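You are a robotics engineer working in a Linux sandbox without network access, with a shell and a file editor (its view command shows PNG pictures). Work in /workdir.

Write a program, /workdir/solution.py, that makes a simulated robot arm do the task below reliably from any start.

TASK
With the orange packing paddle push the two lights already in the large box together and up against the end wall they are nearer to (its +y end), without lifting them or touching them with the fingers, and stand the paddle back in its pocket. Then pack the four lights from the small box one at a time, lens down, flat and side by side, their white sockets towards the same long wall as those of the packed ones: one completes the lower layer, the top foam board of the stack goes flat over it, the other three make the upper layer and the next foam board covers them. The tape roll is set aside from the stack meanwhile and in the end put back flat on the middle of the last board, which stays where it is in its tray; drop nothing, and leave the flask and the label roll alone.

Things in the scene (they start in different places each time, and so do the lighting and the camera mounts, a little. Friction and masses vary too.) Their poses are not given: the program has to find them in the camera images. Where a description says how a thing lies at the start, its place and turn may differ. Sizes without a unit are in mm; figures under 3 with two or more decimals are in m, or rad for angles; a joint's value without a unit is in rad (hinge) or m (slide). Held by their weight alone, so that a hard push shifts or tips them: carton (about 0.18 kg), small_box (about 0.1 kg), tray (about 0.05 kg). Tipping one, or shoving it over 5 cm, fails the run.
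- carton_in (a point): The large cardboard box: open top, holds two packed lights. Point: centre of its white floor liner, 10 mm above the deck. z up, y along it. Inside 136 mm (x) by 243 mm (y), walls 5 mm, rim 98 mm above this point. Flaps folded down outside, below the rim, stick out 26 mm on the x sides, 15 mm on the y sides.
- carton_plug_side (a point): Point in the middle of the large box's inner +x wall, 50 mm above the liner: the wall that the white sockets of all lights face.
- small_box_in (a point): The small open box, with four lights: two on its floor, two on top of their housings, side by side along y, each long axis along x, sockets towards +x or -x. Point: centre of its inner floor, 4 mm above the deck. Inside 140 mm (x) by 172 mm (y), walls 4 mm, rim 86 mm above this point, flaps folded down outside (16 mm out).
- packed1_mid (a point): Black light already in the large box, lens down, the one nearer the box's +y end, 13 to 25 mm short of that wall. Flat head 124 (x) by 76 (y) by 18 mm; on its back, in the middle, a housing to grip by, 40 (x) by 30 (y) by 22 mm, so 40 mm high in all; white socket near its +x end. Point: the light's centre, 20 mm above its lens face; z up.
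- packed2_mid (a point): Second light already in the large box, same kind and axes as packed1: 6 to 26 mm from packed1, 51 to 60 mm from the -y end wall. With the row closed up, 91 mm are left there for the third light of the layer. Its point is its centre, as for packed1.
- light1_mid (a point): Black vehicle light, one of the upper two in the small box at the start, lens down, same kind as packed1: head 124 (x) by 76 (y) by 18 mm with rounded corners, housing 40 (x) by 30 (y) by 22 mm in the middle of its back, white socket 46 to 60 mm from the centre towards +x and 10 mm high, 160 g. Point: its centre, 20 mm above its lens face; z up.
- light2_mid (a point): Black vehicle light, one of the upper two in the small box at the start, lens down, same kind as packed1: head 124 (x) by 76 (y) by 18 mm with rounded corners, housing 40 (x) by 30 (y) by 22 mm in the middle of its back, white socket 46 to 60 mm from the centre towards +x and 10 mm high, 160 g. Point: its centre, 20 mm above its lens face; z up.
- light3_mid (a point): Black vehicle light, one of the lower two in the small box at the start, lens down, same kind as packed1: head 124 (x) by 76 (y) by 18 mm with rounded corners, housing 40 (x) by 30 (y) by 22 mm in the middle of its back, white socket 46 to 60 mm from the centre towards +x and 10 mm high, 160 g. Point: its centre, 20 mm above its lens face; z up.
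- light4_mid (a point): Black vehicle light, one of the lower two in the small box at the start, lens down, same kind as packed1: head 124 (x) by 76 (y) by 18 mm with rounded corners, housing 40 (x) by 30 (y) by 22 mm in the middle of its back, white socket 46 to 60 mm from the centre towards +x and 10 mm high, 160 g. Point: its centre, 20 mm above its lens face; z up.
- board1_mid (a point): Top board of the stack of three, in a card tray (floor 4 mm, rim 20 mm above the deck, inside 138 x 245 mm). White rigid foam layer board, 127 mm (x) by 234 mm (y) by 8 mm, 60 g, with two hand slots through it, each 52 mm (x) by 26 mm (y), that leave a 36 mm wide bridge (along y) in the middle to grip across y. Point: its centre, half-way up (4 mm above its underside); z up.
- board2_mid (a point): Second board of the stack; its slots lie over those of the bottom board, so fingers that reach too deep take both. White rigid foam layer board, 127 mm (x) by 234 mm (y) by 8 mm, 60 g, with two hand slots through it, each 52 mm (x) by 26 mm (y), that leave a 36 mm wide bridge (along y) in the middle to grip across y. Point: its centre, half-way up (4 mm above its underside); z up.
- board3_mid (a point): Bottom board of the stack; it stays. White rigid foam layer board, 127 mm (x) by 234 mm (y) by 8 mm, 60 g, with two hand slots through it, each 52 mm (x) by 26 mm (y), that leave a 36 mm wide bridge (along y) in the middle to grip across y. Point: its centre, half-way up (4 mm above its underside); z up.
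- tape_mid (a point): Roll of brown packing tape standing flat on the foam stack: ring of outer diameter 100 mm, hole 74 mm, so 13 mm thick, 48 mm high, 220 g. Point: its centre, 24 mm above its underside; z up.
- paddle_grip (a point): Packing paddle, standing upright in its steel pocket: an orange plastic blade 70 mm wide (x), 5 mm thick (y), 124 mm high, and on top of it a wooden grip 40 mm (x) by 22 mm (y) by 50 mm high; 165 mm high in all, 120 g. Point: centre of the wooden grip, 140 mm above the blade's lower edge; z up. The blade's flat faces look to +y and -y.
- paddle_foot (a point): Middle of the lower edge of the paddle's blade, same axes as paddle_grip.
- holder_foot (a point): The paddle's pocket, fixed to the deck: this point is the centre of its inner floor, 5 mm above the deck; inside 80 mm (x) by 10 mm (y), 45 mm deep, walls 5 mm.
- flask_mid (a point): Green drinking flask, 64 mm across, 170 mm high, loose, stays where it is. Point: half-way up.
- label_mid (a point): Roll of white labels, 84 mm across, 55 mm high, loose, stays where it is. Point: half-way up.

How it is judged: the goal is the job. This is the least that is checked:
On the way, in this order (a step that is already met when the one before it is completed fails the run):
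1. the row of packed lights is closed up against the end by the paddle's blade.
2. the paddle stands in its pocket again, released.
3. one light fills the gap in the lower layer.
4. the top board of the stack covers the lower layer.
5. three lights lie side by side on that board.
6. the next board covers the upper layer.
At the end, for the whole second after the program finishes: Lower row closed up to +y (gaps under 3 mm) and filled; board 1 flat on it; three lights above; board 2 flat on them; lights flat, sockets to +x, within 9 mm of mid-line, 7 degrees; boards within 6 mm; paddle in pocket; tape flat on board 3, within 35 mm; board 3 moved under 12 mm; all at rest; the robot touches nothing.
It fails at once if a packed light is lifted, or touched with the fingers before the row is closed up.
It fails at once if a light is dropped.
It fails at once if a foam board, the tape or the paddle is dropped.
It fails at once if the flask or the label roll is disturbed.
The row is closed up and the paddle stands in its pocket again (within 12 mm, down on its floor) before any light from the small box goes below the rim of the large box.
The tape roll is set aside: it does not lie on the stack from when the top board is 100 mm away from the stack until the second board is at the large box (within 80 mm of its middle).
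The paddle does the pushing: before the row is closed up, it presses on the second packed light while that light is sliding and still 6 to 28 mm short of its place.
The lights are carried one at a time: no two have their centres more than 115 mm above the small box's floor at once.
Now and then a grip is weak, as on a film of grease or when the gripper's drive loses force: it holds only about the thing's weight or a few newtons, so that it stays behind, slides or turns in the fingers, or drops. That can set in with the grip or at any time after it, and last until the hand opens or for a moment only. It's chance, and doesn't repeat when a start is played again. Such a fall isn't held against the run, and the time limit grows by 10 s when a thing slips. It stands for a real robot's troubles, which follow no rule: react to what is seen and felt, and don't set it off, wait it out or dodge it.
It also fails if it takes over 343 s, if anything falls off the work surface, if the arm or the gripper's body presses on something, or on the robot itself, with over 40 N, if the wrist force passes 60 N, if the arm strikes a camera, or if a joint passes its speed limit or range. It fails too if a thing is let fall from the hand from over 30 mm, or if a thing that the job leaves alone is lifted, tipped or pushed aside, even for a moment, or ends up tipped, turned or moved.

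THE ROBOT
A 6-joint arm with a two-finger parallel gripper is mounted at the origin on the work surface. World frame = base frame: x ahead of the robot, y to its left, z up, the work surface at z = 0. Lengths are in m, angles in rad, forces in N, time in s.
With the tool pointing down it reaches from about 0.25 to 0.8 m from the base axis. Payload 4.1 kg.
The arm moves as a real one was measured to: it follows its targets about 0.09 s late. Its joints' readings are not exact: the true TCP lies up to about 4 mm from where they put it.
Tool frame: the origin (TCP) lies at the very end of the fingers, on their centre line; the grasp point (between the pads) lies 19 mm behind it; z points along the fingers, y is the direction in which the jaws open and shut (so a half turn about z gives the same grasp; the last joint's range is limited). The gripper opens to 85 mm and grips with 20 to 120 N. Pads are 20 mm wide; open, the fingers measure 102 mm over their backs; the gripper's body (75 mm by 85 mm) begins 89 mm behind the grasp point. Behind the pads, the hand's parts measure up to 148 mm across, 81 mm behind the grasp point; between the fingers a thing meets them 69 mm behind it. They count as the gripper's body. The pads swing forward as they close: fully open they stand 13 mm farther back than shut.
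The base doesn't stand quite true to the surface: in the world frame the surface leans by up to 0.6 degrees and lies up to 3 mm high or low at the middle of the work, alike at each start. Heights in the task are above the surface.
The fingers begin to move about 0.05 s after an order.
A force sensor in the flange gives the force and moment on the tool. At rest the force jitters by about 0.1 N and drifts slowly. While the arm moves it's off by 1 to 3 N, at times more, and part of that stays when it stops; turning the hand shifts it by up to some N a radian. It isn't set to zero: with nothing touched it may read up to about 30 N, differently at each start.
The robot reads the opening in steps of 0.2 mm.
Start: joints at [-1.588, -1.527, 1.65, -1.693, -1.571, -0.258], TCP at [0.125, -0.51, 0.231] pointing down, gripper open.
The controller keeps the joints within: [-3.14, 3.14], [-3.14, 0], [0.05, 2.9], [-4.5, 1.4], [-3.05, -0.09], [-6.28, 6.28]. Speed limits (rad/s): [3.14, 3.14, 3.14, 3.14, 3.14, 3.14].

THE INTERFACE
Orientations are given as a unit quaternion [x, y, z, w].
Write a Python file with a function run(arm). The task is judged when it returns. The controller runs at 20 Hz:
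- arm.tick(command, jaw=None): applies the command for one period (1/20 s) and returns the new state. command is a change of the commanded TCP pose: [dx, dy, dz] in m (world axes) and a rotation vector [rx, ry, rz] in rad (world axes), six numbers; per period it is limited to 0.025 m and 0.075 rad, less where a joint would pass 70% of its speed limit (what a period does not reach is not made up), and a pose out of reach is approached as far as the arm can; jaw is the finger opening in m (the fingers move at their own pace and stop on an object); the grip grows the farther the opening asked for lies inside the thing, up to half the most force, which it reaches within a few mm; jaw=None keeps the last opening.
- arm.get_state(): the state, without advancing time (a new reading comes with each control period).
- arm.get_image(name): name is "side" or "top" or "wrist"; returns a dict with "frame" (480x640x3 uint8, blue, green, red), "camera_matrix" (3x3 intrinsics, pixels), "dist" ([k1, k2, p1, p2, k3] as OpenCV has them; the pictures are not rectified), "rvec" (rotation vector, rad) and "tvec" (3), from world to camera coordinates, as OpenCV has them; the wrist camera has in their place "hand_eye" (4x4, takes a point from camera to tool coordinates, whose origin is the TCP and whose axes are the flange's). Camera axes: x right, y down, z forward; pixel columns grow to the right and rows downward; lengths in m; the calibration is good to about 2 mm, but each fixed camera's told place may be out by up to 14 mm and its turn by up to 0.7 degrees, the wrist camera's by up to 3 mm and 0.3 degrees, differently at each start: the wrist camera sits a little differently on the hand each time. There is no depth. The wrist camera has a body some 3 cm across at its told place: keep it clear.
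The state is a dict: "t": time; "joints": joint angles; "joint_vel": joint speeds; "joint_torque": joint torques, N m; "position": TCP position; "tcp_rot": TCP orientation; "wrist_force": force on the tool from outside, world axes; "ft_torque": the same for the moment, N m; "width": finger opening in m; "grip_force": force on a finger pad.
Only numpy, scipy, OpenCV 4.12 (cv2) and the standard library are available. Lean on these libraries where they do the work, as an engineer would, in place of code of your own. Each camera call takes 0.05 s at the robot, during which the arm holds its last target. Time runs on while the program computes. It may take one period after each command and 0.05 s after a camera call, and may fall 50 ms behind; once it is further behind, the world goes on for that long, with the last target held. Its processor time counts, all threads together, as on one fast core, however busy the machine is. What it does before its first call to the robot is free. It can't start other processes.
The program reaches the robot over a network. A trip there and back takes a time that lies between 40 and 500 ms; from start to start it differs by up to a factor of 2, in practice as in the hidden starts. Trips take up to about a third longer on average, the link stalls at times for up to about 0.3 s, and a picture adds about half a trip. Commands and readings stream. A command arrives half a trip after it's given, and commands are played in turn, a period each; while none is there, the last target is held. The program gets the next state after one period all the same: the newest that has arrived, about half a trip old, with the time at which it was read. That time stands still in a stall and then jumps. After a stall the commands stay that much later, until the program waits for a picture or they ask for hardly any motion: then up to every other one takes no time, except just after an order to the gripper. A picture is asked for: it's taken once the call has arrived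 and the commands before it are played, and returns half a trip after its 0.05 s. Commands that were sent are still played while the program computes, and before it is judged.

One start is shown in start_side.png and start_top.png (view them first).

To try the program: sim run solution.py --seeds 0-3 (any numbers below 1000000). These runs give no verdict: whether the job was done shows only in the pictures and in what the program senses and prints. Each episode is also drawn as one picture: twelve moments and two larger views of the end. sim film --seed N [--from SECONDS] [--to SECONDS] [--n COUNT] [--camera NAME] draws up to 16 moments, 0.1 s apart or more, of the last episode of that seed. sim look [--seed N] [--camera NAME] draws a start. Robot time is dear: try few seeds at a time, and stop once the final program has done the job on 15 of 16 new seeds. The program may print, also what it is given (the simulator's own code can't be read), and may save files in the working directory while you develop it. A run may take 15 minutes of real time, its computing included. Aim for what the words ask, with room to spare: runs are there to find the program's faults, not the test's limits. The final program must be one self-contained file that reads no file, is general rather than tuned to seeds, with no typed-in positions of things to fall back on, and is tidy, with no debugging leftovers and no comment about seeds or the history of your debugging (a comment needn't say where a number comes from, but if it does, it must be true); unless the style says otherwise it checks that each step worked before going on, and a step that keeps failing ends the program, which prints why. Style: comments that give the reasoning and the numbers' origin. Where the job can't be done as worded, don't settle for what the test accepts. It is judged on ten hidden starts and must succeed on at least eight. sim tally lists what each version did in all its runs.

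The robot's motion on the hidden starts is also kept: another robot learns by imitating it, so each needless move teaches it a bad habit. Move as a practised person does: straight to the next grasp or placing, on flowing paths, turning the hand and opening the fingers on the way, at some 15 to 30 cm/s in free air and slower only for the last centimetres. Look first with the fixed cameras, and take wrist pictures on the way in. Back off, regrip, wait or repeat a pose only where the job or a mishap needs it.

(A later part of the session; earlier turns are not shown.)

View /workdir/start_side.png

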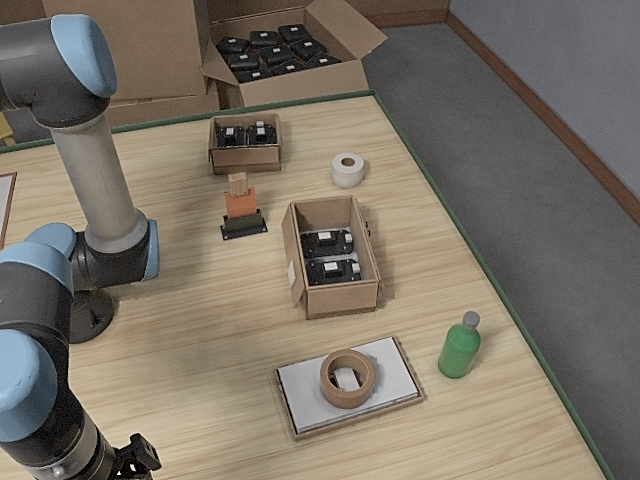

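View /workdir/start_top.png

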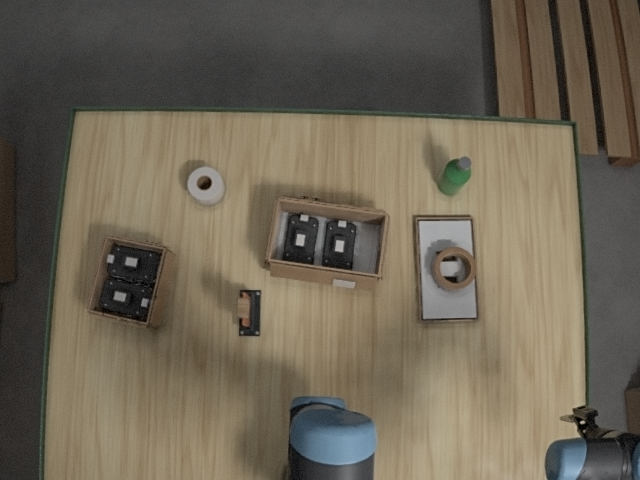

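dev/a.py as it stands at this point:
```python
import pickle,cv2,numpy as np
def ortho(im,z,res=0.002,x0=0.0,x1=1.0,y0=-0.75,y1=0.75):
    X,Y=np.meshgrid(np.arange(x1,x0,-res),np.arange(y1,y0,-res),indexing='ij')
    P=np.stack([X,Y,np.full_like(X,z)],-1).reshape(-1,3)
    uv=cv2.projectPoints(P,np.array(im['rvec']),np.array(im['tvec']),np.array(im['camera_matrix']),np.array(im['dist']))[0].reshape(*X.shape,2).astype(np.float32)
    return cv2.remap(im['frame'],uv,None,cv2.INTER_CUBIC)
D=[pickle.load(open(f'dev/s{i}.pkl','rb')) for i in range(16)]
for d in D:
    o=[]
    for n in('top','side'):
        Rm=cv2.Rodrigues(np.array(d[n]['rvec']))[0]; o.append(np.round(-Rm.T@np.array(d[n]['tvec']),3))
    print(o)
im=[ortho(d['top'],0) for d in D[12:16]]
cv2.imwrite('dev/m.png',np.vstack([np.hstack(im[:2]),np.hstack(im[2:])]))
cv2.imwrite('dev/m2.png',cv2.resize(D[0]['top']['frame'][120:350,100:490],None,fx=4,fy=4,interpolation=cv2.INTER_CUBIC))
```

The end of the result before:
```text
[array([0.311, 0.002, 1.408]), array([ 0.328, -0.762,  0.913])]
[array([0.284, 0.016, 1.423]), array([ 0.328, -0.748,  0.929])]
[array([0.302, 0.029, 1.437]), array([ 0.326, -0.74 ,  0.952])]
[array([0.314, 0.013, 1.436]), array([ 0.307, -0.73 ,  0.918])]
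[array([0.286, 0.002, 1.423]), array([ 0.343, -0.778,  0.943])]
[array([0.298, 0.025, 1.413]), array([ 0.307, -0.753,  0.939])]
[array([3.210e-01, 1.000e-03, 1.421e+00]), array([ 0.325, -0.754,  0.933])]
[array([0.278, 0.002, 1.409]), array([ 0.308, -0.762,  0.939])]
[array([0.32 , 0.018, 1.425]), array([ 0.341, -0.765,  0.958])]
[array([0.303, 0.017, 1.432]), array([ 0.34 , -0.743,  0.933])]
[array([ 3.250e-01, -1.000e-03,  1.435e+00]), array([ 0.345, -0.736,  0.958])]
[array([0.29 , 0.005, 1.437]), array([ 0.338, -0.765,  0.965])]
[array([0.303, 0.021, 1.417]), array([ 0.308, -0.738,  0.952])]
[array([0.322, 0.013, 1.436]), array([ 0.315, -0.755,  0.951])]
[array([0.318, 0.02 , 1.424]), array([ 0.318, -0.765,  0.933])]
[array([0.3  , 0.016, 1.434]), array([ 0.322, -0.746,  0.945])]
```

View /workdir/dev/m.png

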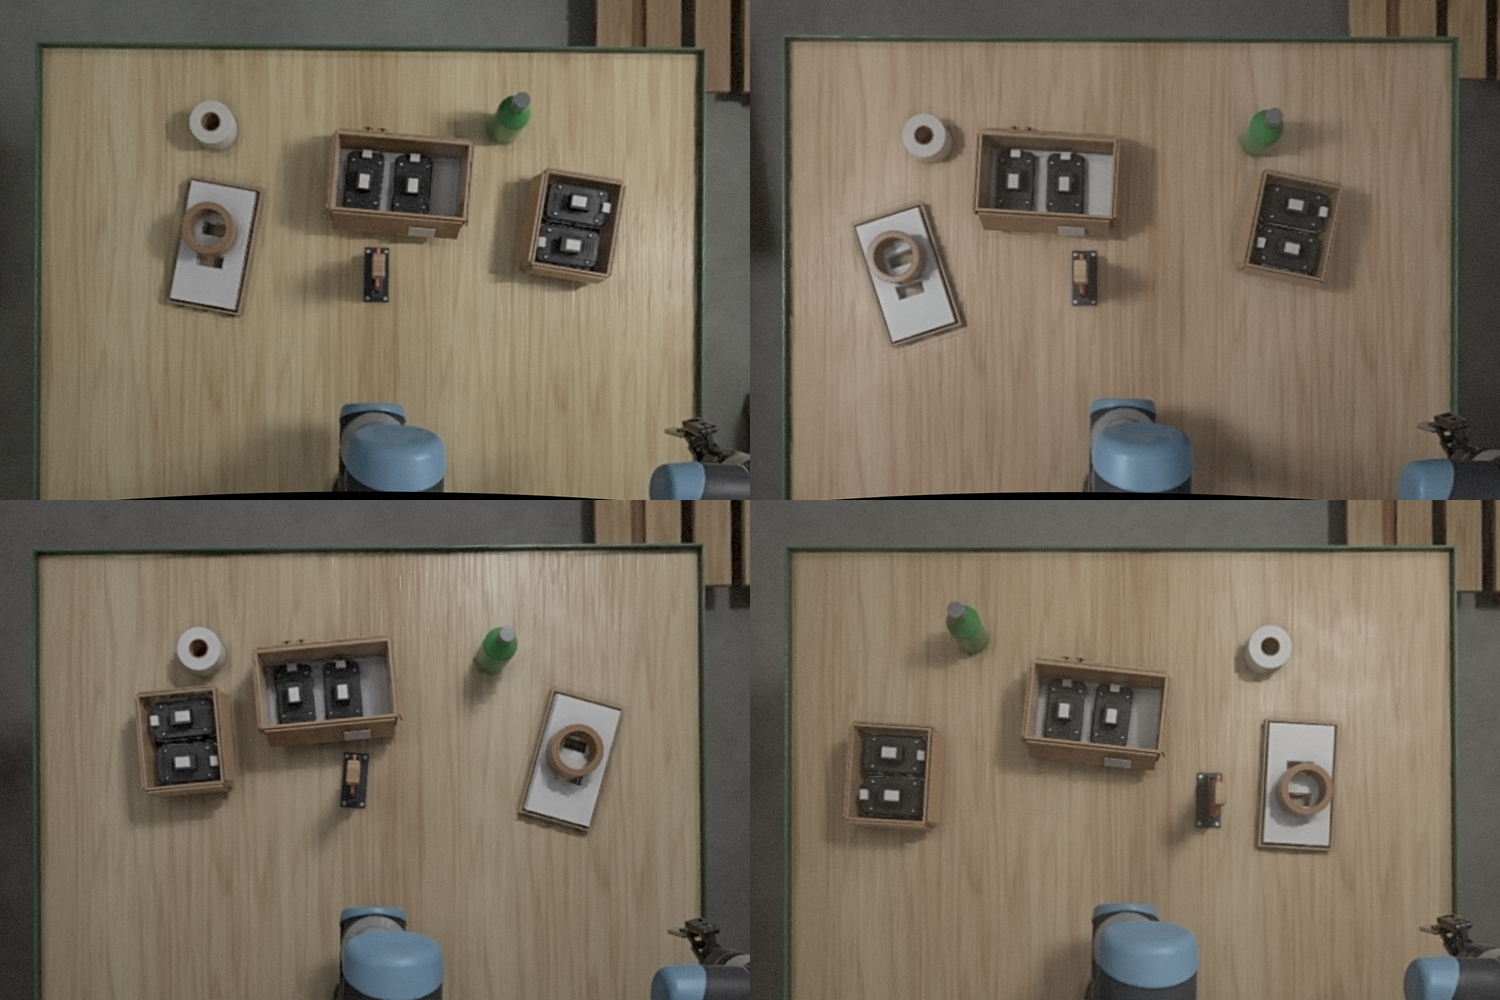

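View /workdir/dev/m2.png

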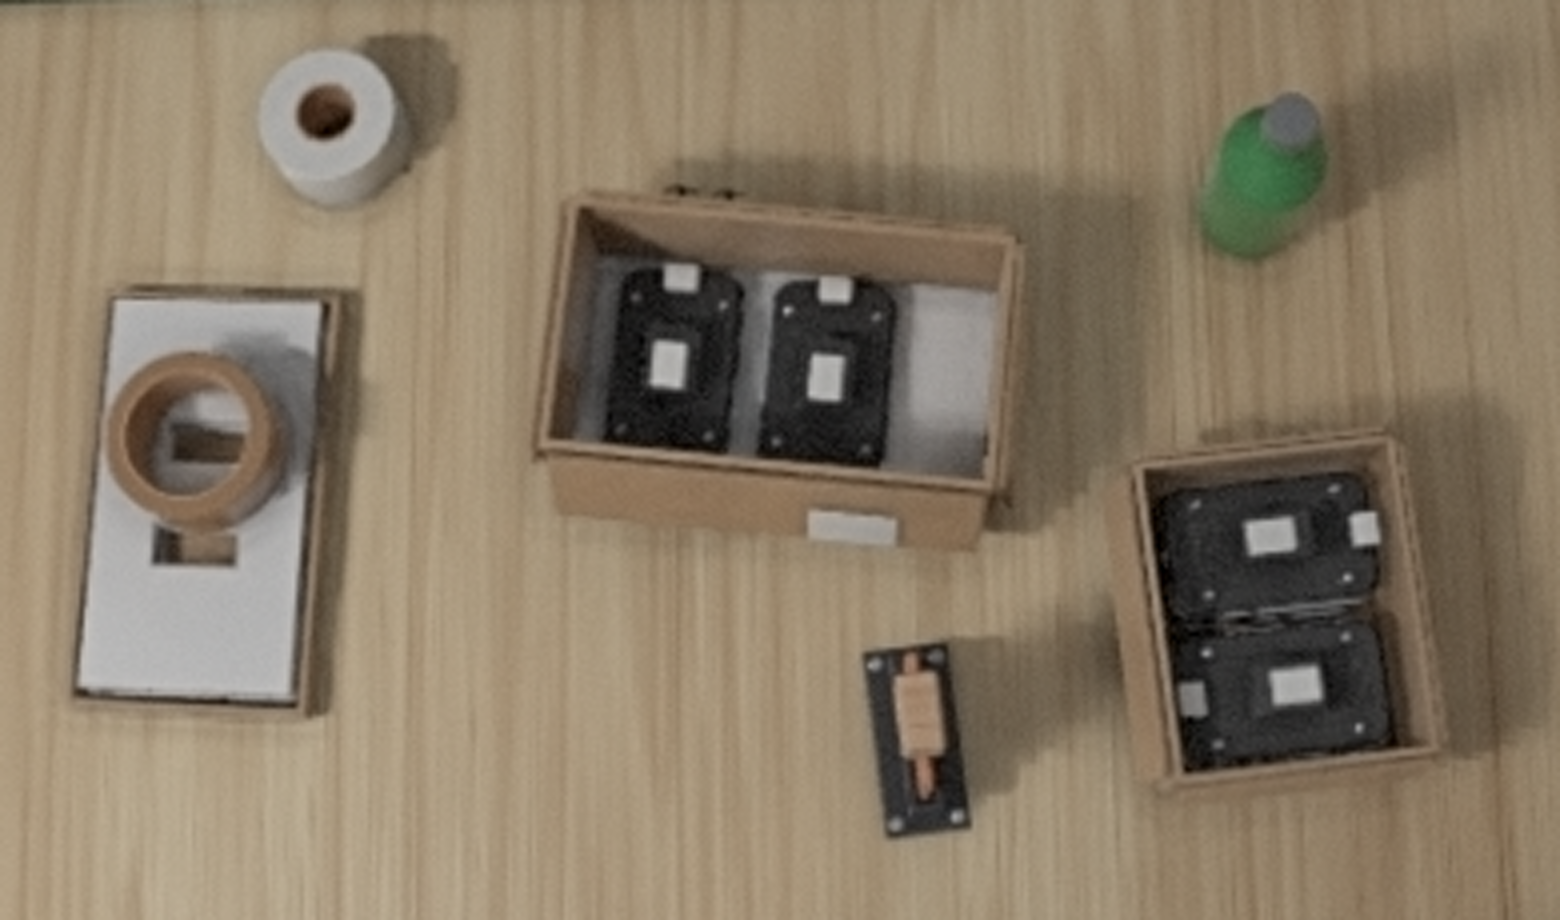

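```bash
cd /workdir; cat > dev/b.py <<'E'
import pickle,cv2,numpy as np
exec(open('dev/a.py').read().split('for d in D')[0])
out=[]
for d in D:
    o=ortho(d['top'],0.0,x0=0.2,x1=0.88,y0=-0.64,y1=0.64)
    f=cv2.GaussianBlur(o,(3,3),0).astype(np.float32)
    tb=np.median(f.reshape(-1,3),0); 
    V=f.max(2)/tb.max(); 
    warm=(f[...,2]-f[...,0])/(f.sum(2)/3+10); wt=(tb[2]-tb[0])/(tb.mean()+10)
    print(tb,wt)
    m=np.zeros_like(o)
    m[:]=90
    m[V<0.42]=0
    m[(warm<0.4*wt)&(V>0.55)]=255
    m[(f[...,1]>1.25*f[...,2])&(f[...,1]>1.2*f[...,0])]=(0,255,0)
    m[(f[...,2]>1.45*f[...,1])&(V>.4)]=(0,128,255)
    out.append(m)
cv2.imwrite('dev/m.png',np.vstack([np.hstack(out[r*3:r*3+3]) for r in range(5)]))
E
python3 dev/b.py
```

View /workdir/dev/m.png

```text
[109. 133. 149.] 0.28503564
[108. 137. 149.] 0.29009435
[102. 125. 140.] 0.28715363
[100. 124. 139.] 0.2977099
[101. 128. 143.] 0.31343284
[101. 124. 140.] 0.29620254
[104. 125. 142.] 0.2842893
[105. 127. 148.] 0.31463417
[101. 125. 140.] 0.29545453
[105. 132. 147.] 0.3043478
[103. 125. 141.] 0.2857143
[111. 139. 155.] 0.3034483
[105. 130. 143.] 0.27941176
[100. 120. 139.] 0.30077124
[103. 124. 137.] 0.25888324
[106. 129. 147.] 0.29854366
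```

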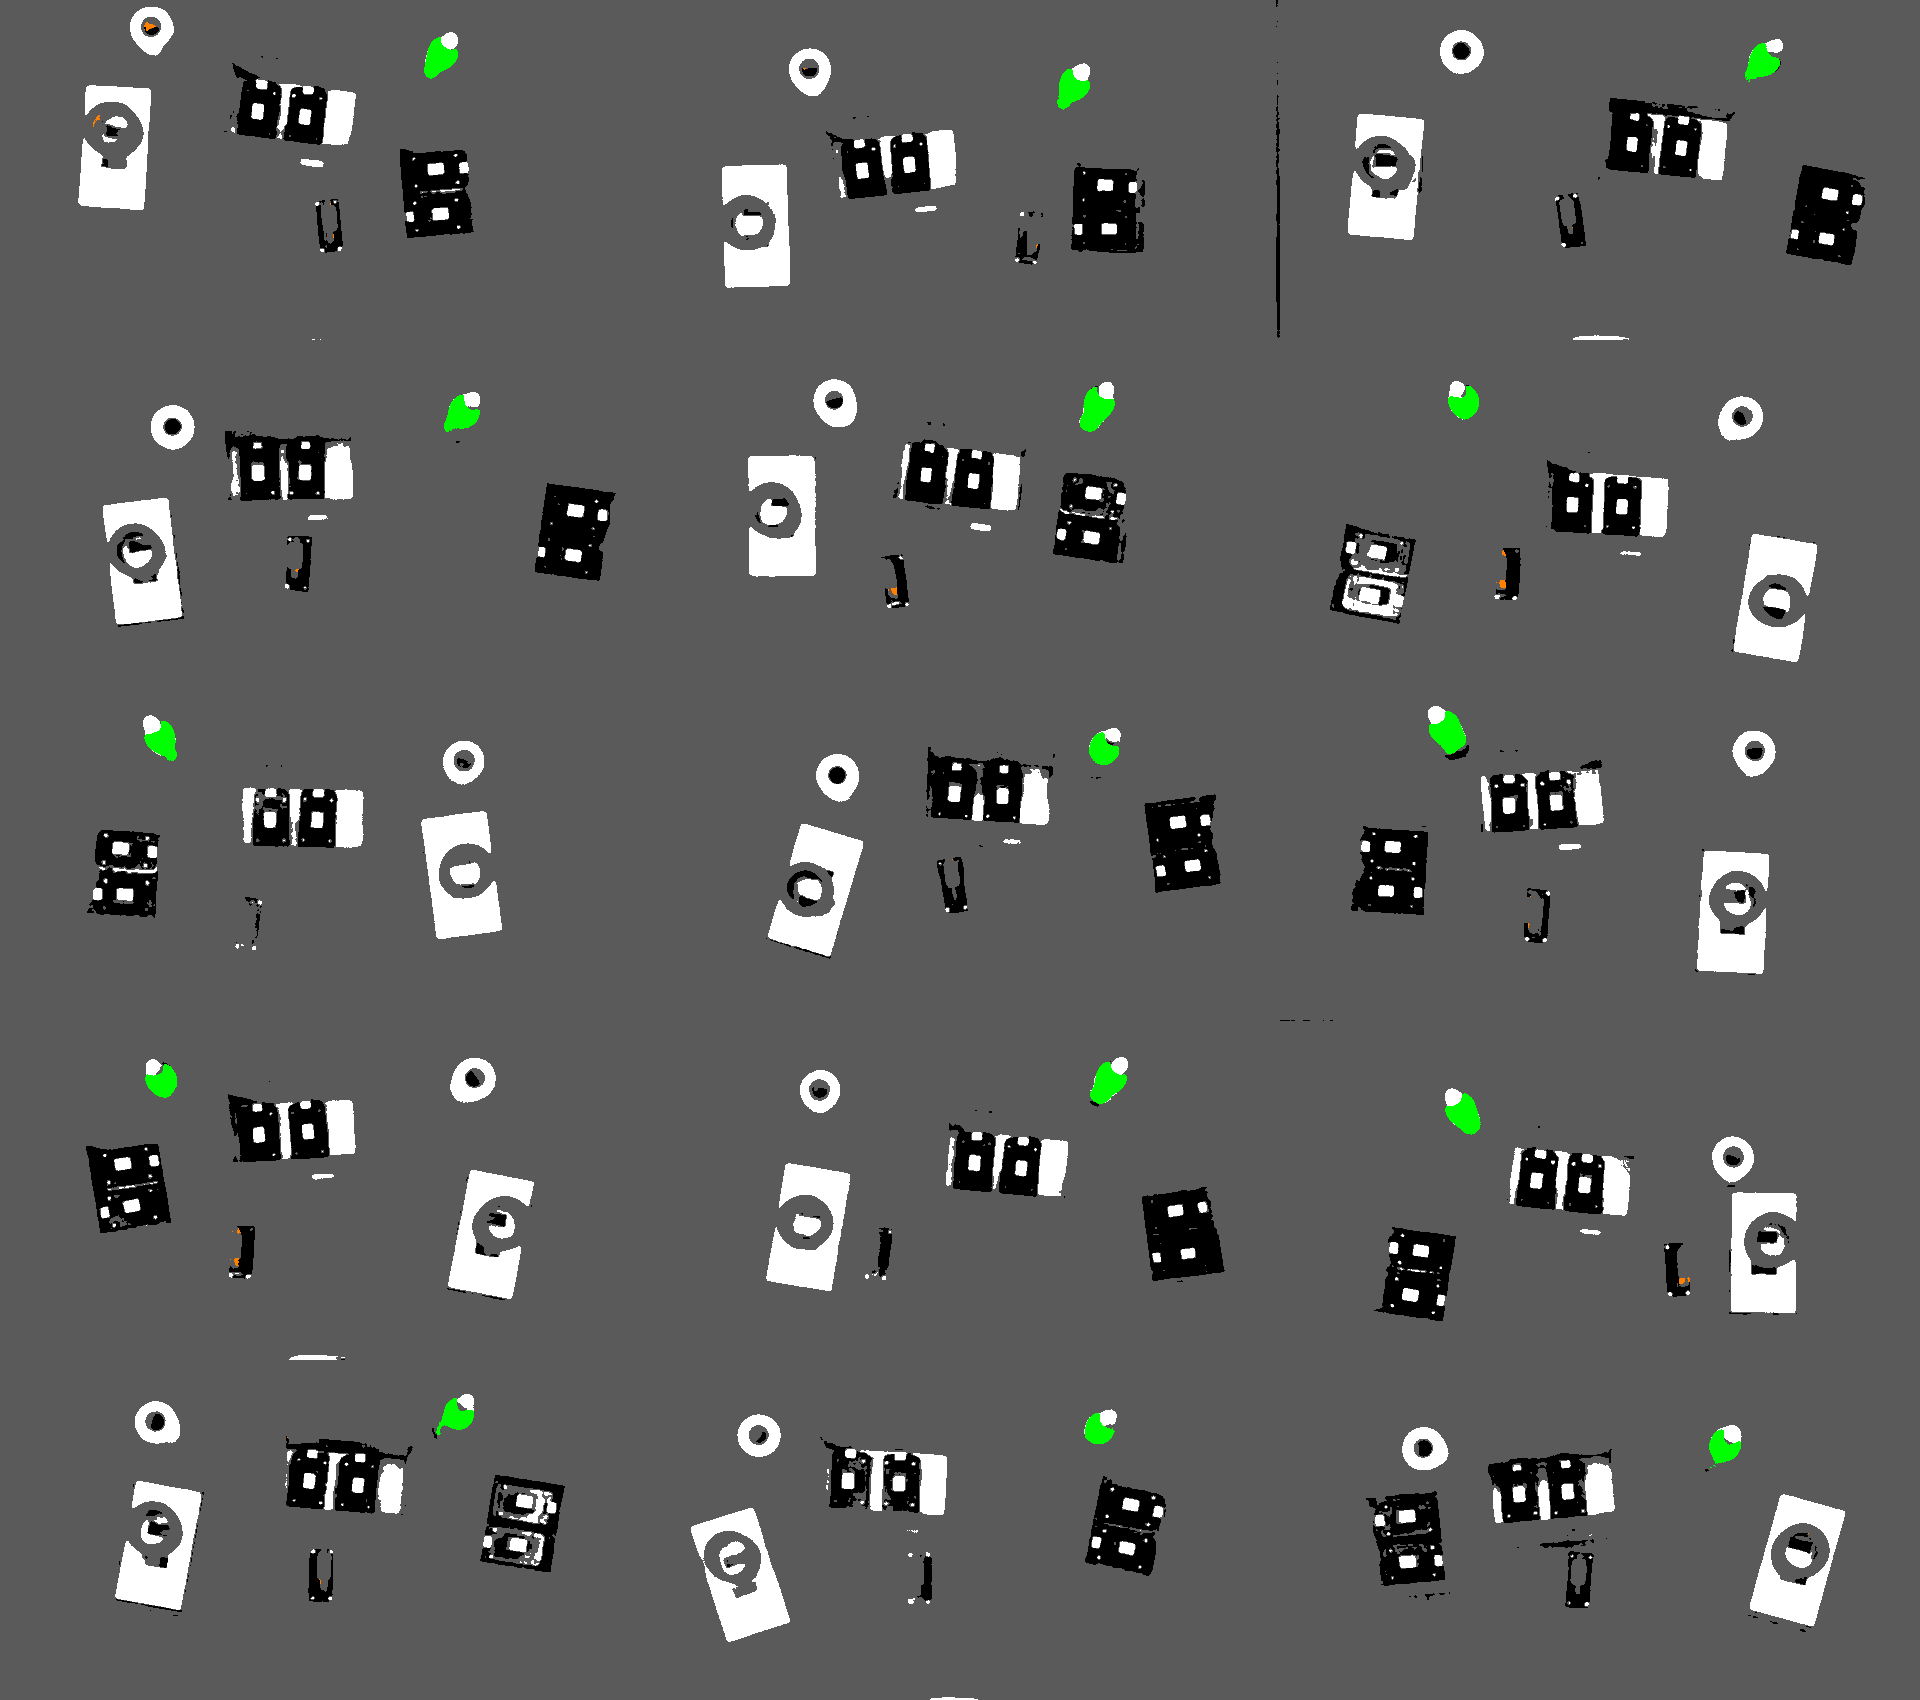

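```bash
cd /workdir; cat > dev/probe1.py <<'E'
import numpy as np, pickle, time, os
from scipy.spatial.transform import Rotation as R
def Rd(yaw): return R.from_euler('z',yaw)*R.from_euler('x',np.pi)
def run(arm):
    np.set_printoptions(precision=4,suppress=True)
    s=arm.get_state()
    p=np.array(s['position']); r=R.from_quat(s['tcp_rot']); yaw=np.arctan2(*r.as_matrix()[1::-1,0])
    log=[];pics=[]
    def tick(pn,yn,jaw=None):
        nonlocal p,r,yaw
        rn=Rd(yn); s=arm.tick(np.r_[pn-p,(rn*r.inv()).as_rotvec()],jaw); p=pn; r=rn; yaw=yn
        log.append((p.copy(),yaw,jaw,s))
    def move(q,y,jaw=None,v=0.25):
        q=np.array(q); p0=p.copy(); y0=yaw
        n=int(max(np.linalg.norm(q-p0)/v*1.5,abs(y-y0)/1.1*1.5,0.5)*20)
        for i in range(1,n+1):
            u=i/n; u=u*u*(3-2*u); tick(p0+(q-p0)*u,y0+(y-y0)*u,jaw)
    def pic(name,hold=0):
        for i in range(hold): tick(p,yaw)
        s0=arm.get_state(); im=arm.get_image('wrist'); s1=arm.get_state()
        pics.append((name,im,s0,s1,p.copy(),yaw))
        print(name,s0['t'],s1['t'],(s0['position']-p)*1e3,(s1['position']-p)*1e3,np.degrees((R.from_quat(s1['tcp_rot'])*r.inv()).as_rotvec()),s1['wrist_force'],s1['width'])
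    pic('start')
    move([0.43,-0.018,0.23],0.08,0.05); pic('pad0'); pic('pad1'); pic('pad2',4)
    move([0.43,-0.018,0.19],0.08,0.05); pic('pad3',4)
    move([0.645,0.05,0.25],-0.1,0.085); pic('cart0',4)
    move([0.645,0.05,0.16],-0.1,0.056); pic('cart1',4)
    move([0.645,0.0,0.18],1.47,0.04); pic('cart2',4)
    move([0.645,0.0,0.25],0.7); move([0.49,-0.23,0.2],0.1,0.056); pic('box0',4)
    move([0.45,-0.23,0.13],0.1,0.03); pic('box1',4)
    move([0.5,-0.23,0.23],0.1); move([0.583,0.40,0.23],0.0,0.0); move([0.583,0.40,0.15],0.0); pic('stack0',4)
    move([0.583,0.40,0.12],1.5,0.052); pic('stack1',4)
    pickle.dump((log,pics),open('dev/p1.pkl','wb'))
E
time sim run dev/probe1.py --seeds 0; python3 -c "
import pickle,cv2,numpy as np
log,pics=pickle.load(open('dev/p1.pkl','rb'))
im=[p[1]['frame'] for p in pics]
cv2.imwrite('dev/m.png',np.vstack([np.hstack(im[r*3:r*3+3]) for r in range(4)]))"
```

View /workdir/dev/m.png

```text
seed 0: ran (22.97 s)
  peaks (forces smoothed over 0.04 s; joint_speed as a share of its limit): {'wrist_N': 1.77, 'joint_speed': 0.37}
  printed:
    start 0.0 0.1167 [0. 0. 0.] [0. 0. 0.] [-0.      0.     -0.0007] [  8.3941  15.9262 -26.7062] 0.08547
    pad0 3.5667 3.75 [-2.4955 -4.0129  0.0008] [-0.0884 -0.1017 -0.0054] [ 0.0021  0.0004 -0.0197] [  1.67    12.1467 -27.3068] 0.049896
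    pad1 3.75 3.8833 [-0.0884 -0.1017 -0.0054] [0.0042 0.009  0.0004] [-0.0003 -0.0001  0.0009] [  1.4944  11.8055 -26.9118] 0.049896
    pad2 4.0833 4.225 [ 0.0037 -0.0014  0.0004] [ 0.003  -0.0011  0.0054] [-0.0005 -0.0008  0.0002] [  1.5188  11.774  -26.8771] 0.049896
    pad3 4.925 5.0583 [-0.0813  0.0252  0.0065] [-0.0008  0.0003 -0.0013] [ 0.0002  0.0012 -0.0005] [  1.6461  12.4115 -26.6704] 0.049896
    cart0 6.6667 6.8083 [-0.0465 -0.009  -0.1419] [ 0.0058  0.0034 -0.0284] [0.     0.0019 0.0009] [  1.8577  13.0133 -26.9527] 0.085008
    cart1 7.5083 7.6583 [-0.1987  0.0151 -0.1094] [-0.0079 -0.0025 -0.0312] [ 0.0004  0.0046 -0.0005] [  2.4158  13.6136 -26.411 ] 0.055902
    cart2 9.9583 10.1417 [ 0.0094  0.0021 -0.0023] [ 0.0038 -0.0006 -0.0001] [ 0.0004 -0.0003 -0.0014] [  3.9213   5.9093 -26.6104] 0.039963
    box0 12.9917 13.1417 [ 0.0028 -0.0012 -0.0006] [-0.0029 -0.0114  0.0027] [ 0.0002 -0.0005 -0.0016] [  2.2294  12.4322 -26.4516] 0.055902
    box1 13.8333 13.9667 [-0.0183  0.0671  0.0901] [-0.0118 -0.0001 -0.0031] [ 0.0021  0.0016 -0.0023] [  1.6873  12.2702 -26.1128] 0.03003
    stack0 19.125 19.2917 [-0.2212 -0.1137 -0.0151] [-0.0073 -0.0024 -0.036 ] [-0.002   0.0041  0.    ] [  1.6623  12.6937 -26.4679] 0.0
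    stack1 21.4917 21.6417 [-0.0076  0.0015 -0.0049] [-0.0014  0.0042  0.0013] [ 0.0005 -0.     -0.0014] [  4.3729   5.7794 -26.4504] 0.051975
seed 0 drawn, picture: /workdir/pics/film_18_0.png
1 run

real	0m52.610s
user	0m0.048s
sys	0m0.037s
```

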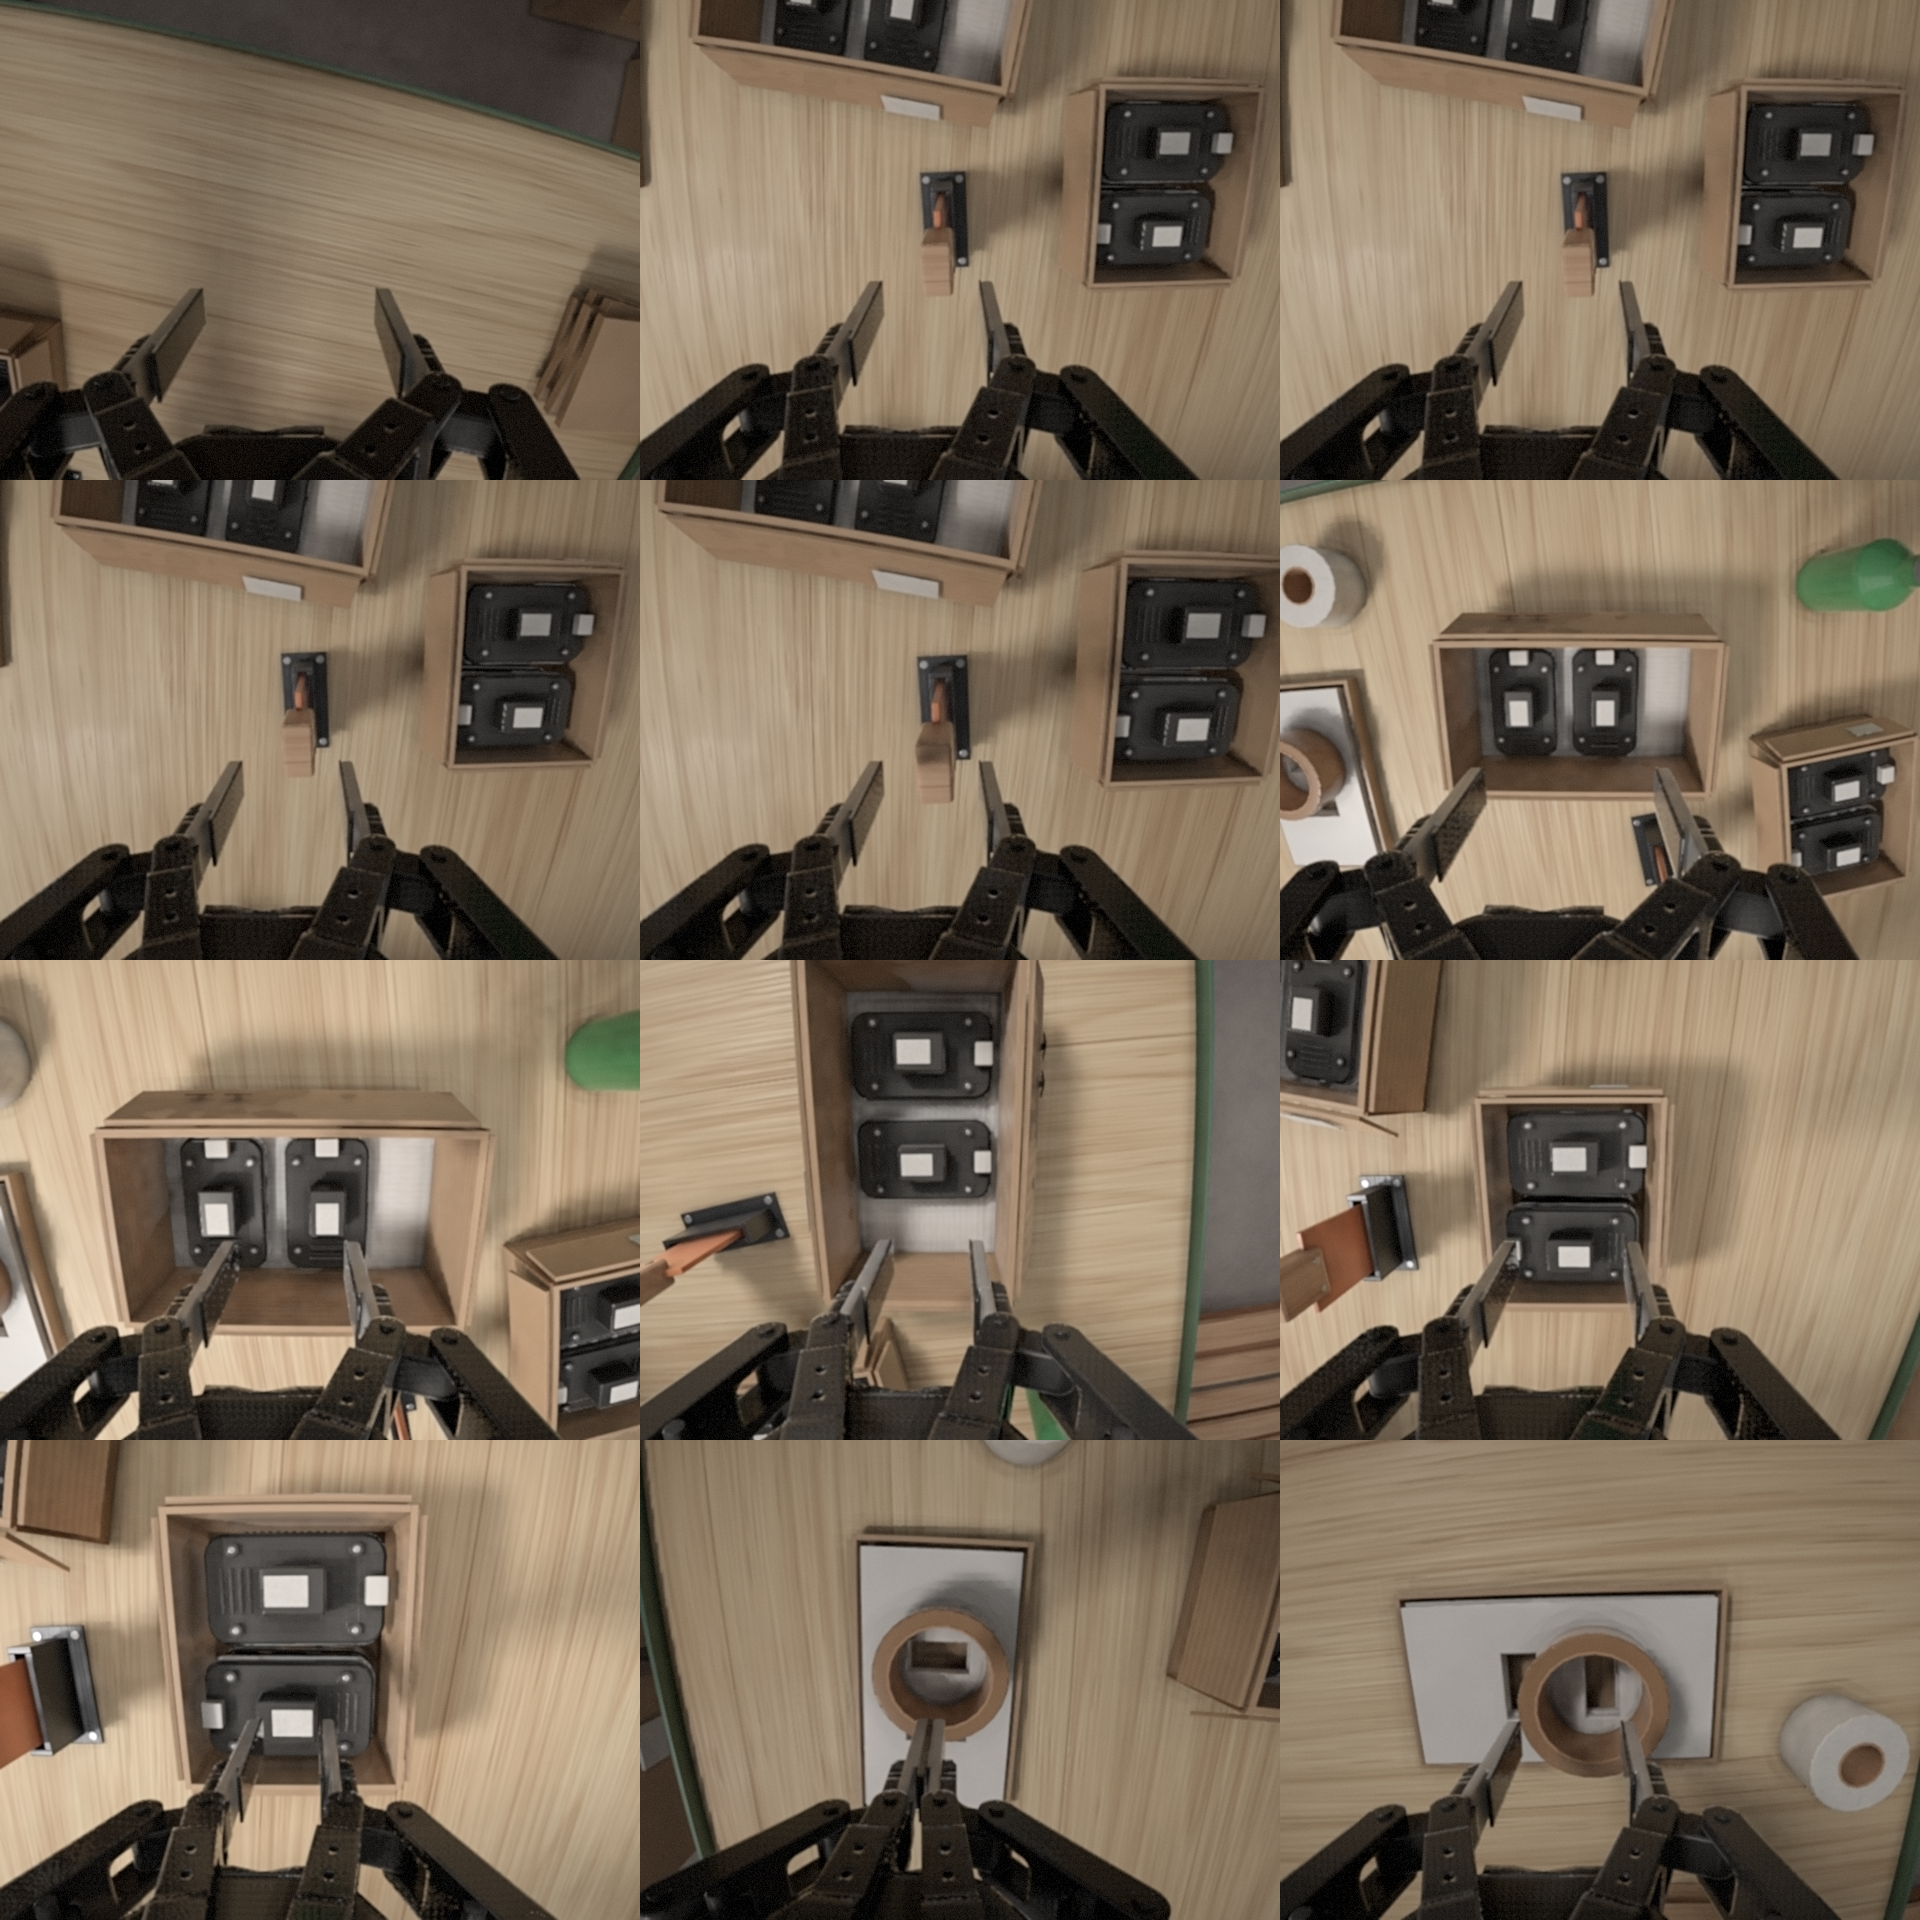

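```bash
cd /workdir; python3 -c "
import pickle,cv2,numpy as np
log,pics=pickle.load(open('dev/p1.pkl','rb'))
P={p[0]:p[1]['frame'] for p in pics}
def z(n,x,y,w=240,h=180,k=4): return cv2.resize(P[n][y:y+h,x:x+w],None,fx=k,fy=k,interpolation=cv2.INTER_CUBIC)
cv2.imwrite('dev/m.png',np.vstack([np.hstack([z('start',80,260),z('start',330,260)]),np.hstack([z('pad3',190,160),z('box1',180,80)]),np.hstack([z('cart1',80,120),z('cart1',300,120)])]))
D=[pickle.load(open(f'dev/s{i}.pkl','rb'))['wrist']['frame'] for i in range(16)]
im=[cv2.resize(d[270:410,130:450],None,fx=1.5,fy=1.5,interpolation=cv2.INTER_CUBIC) for d in D]
cv2.imwrite('dev/m2.png',np.vstack([np.hstack(im[r*4:r*4+4]) for r in range(4)]))
"
```

View /workdir/dev/m.png

View /workdir/dev/m2.png

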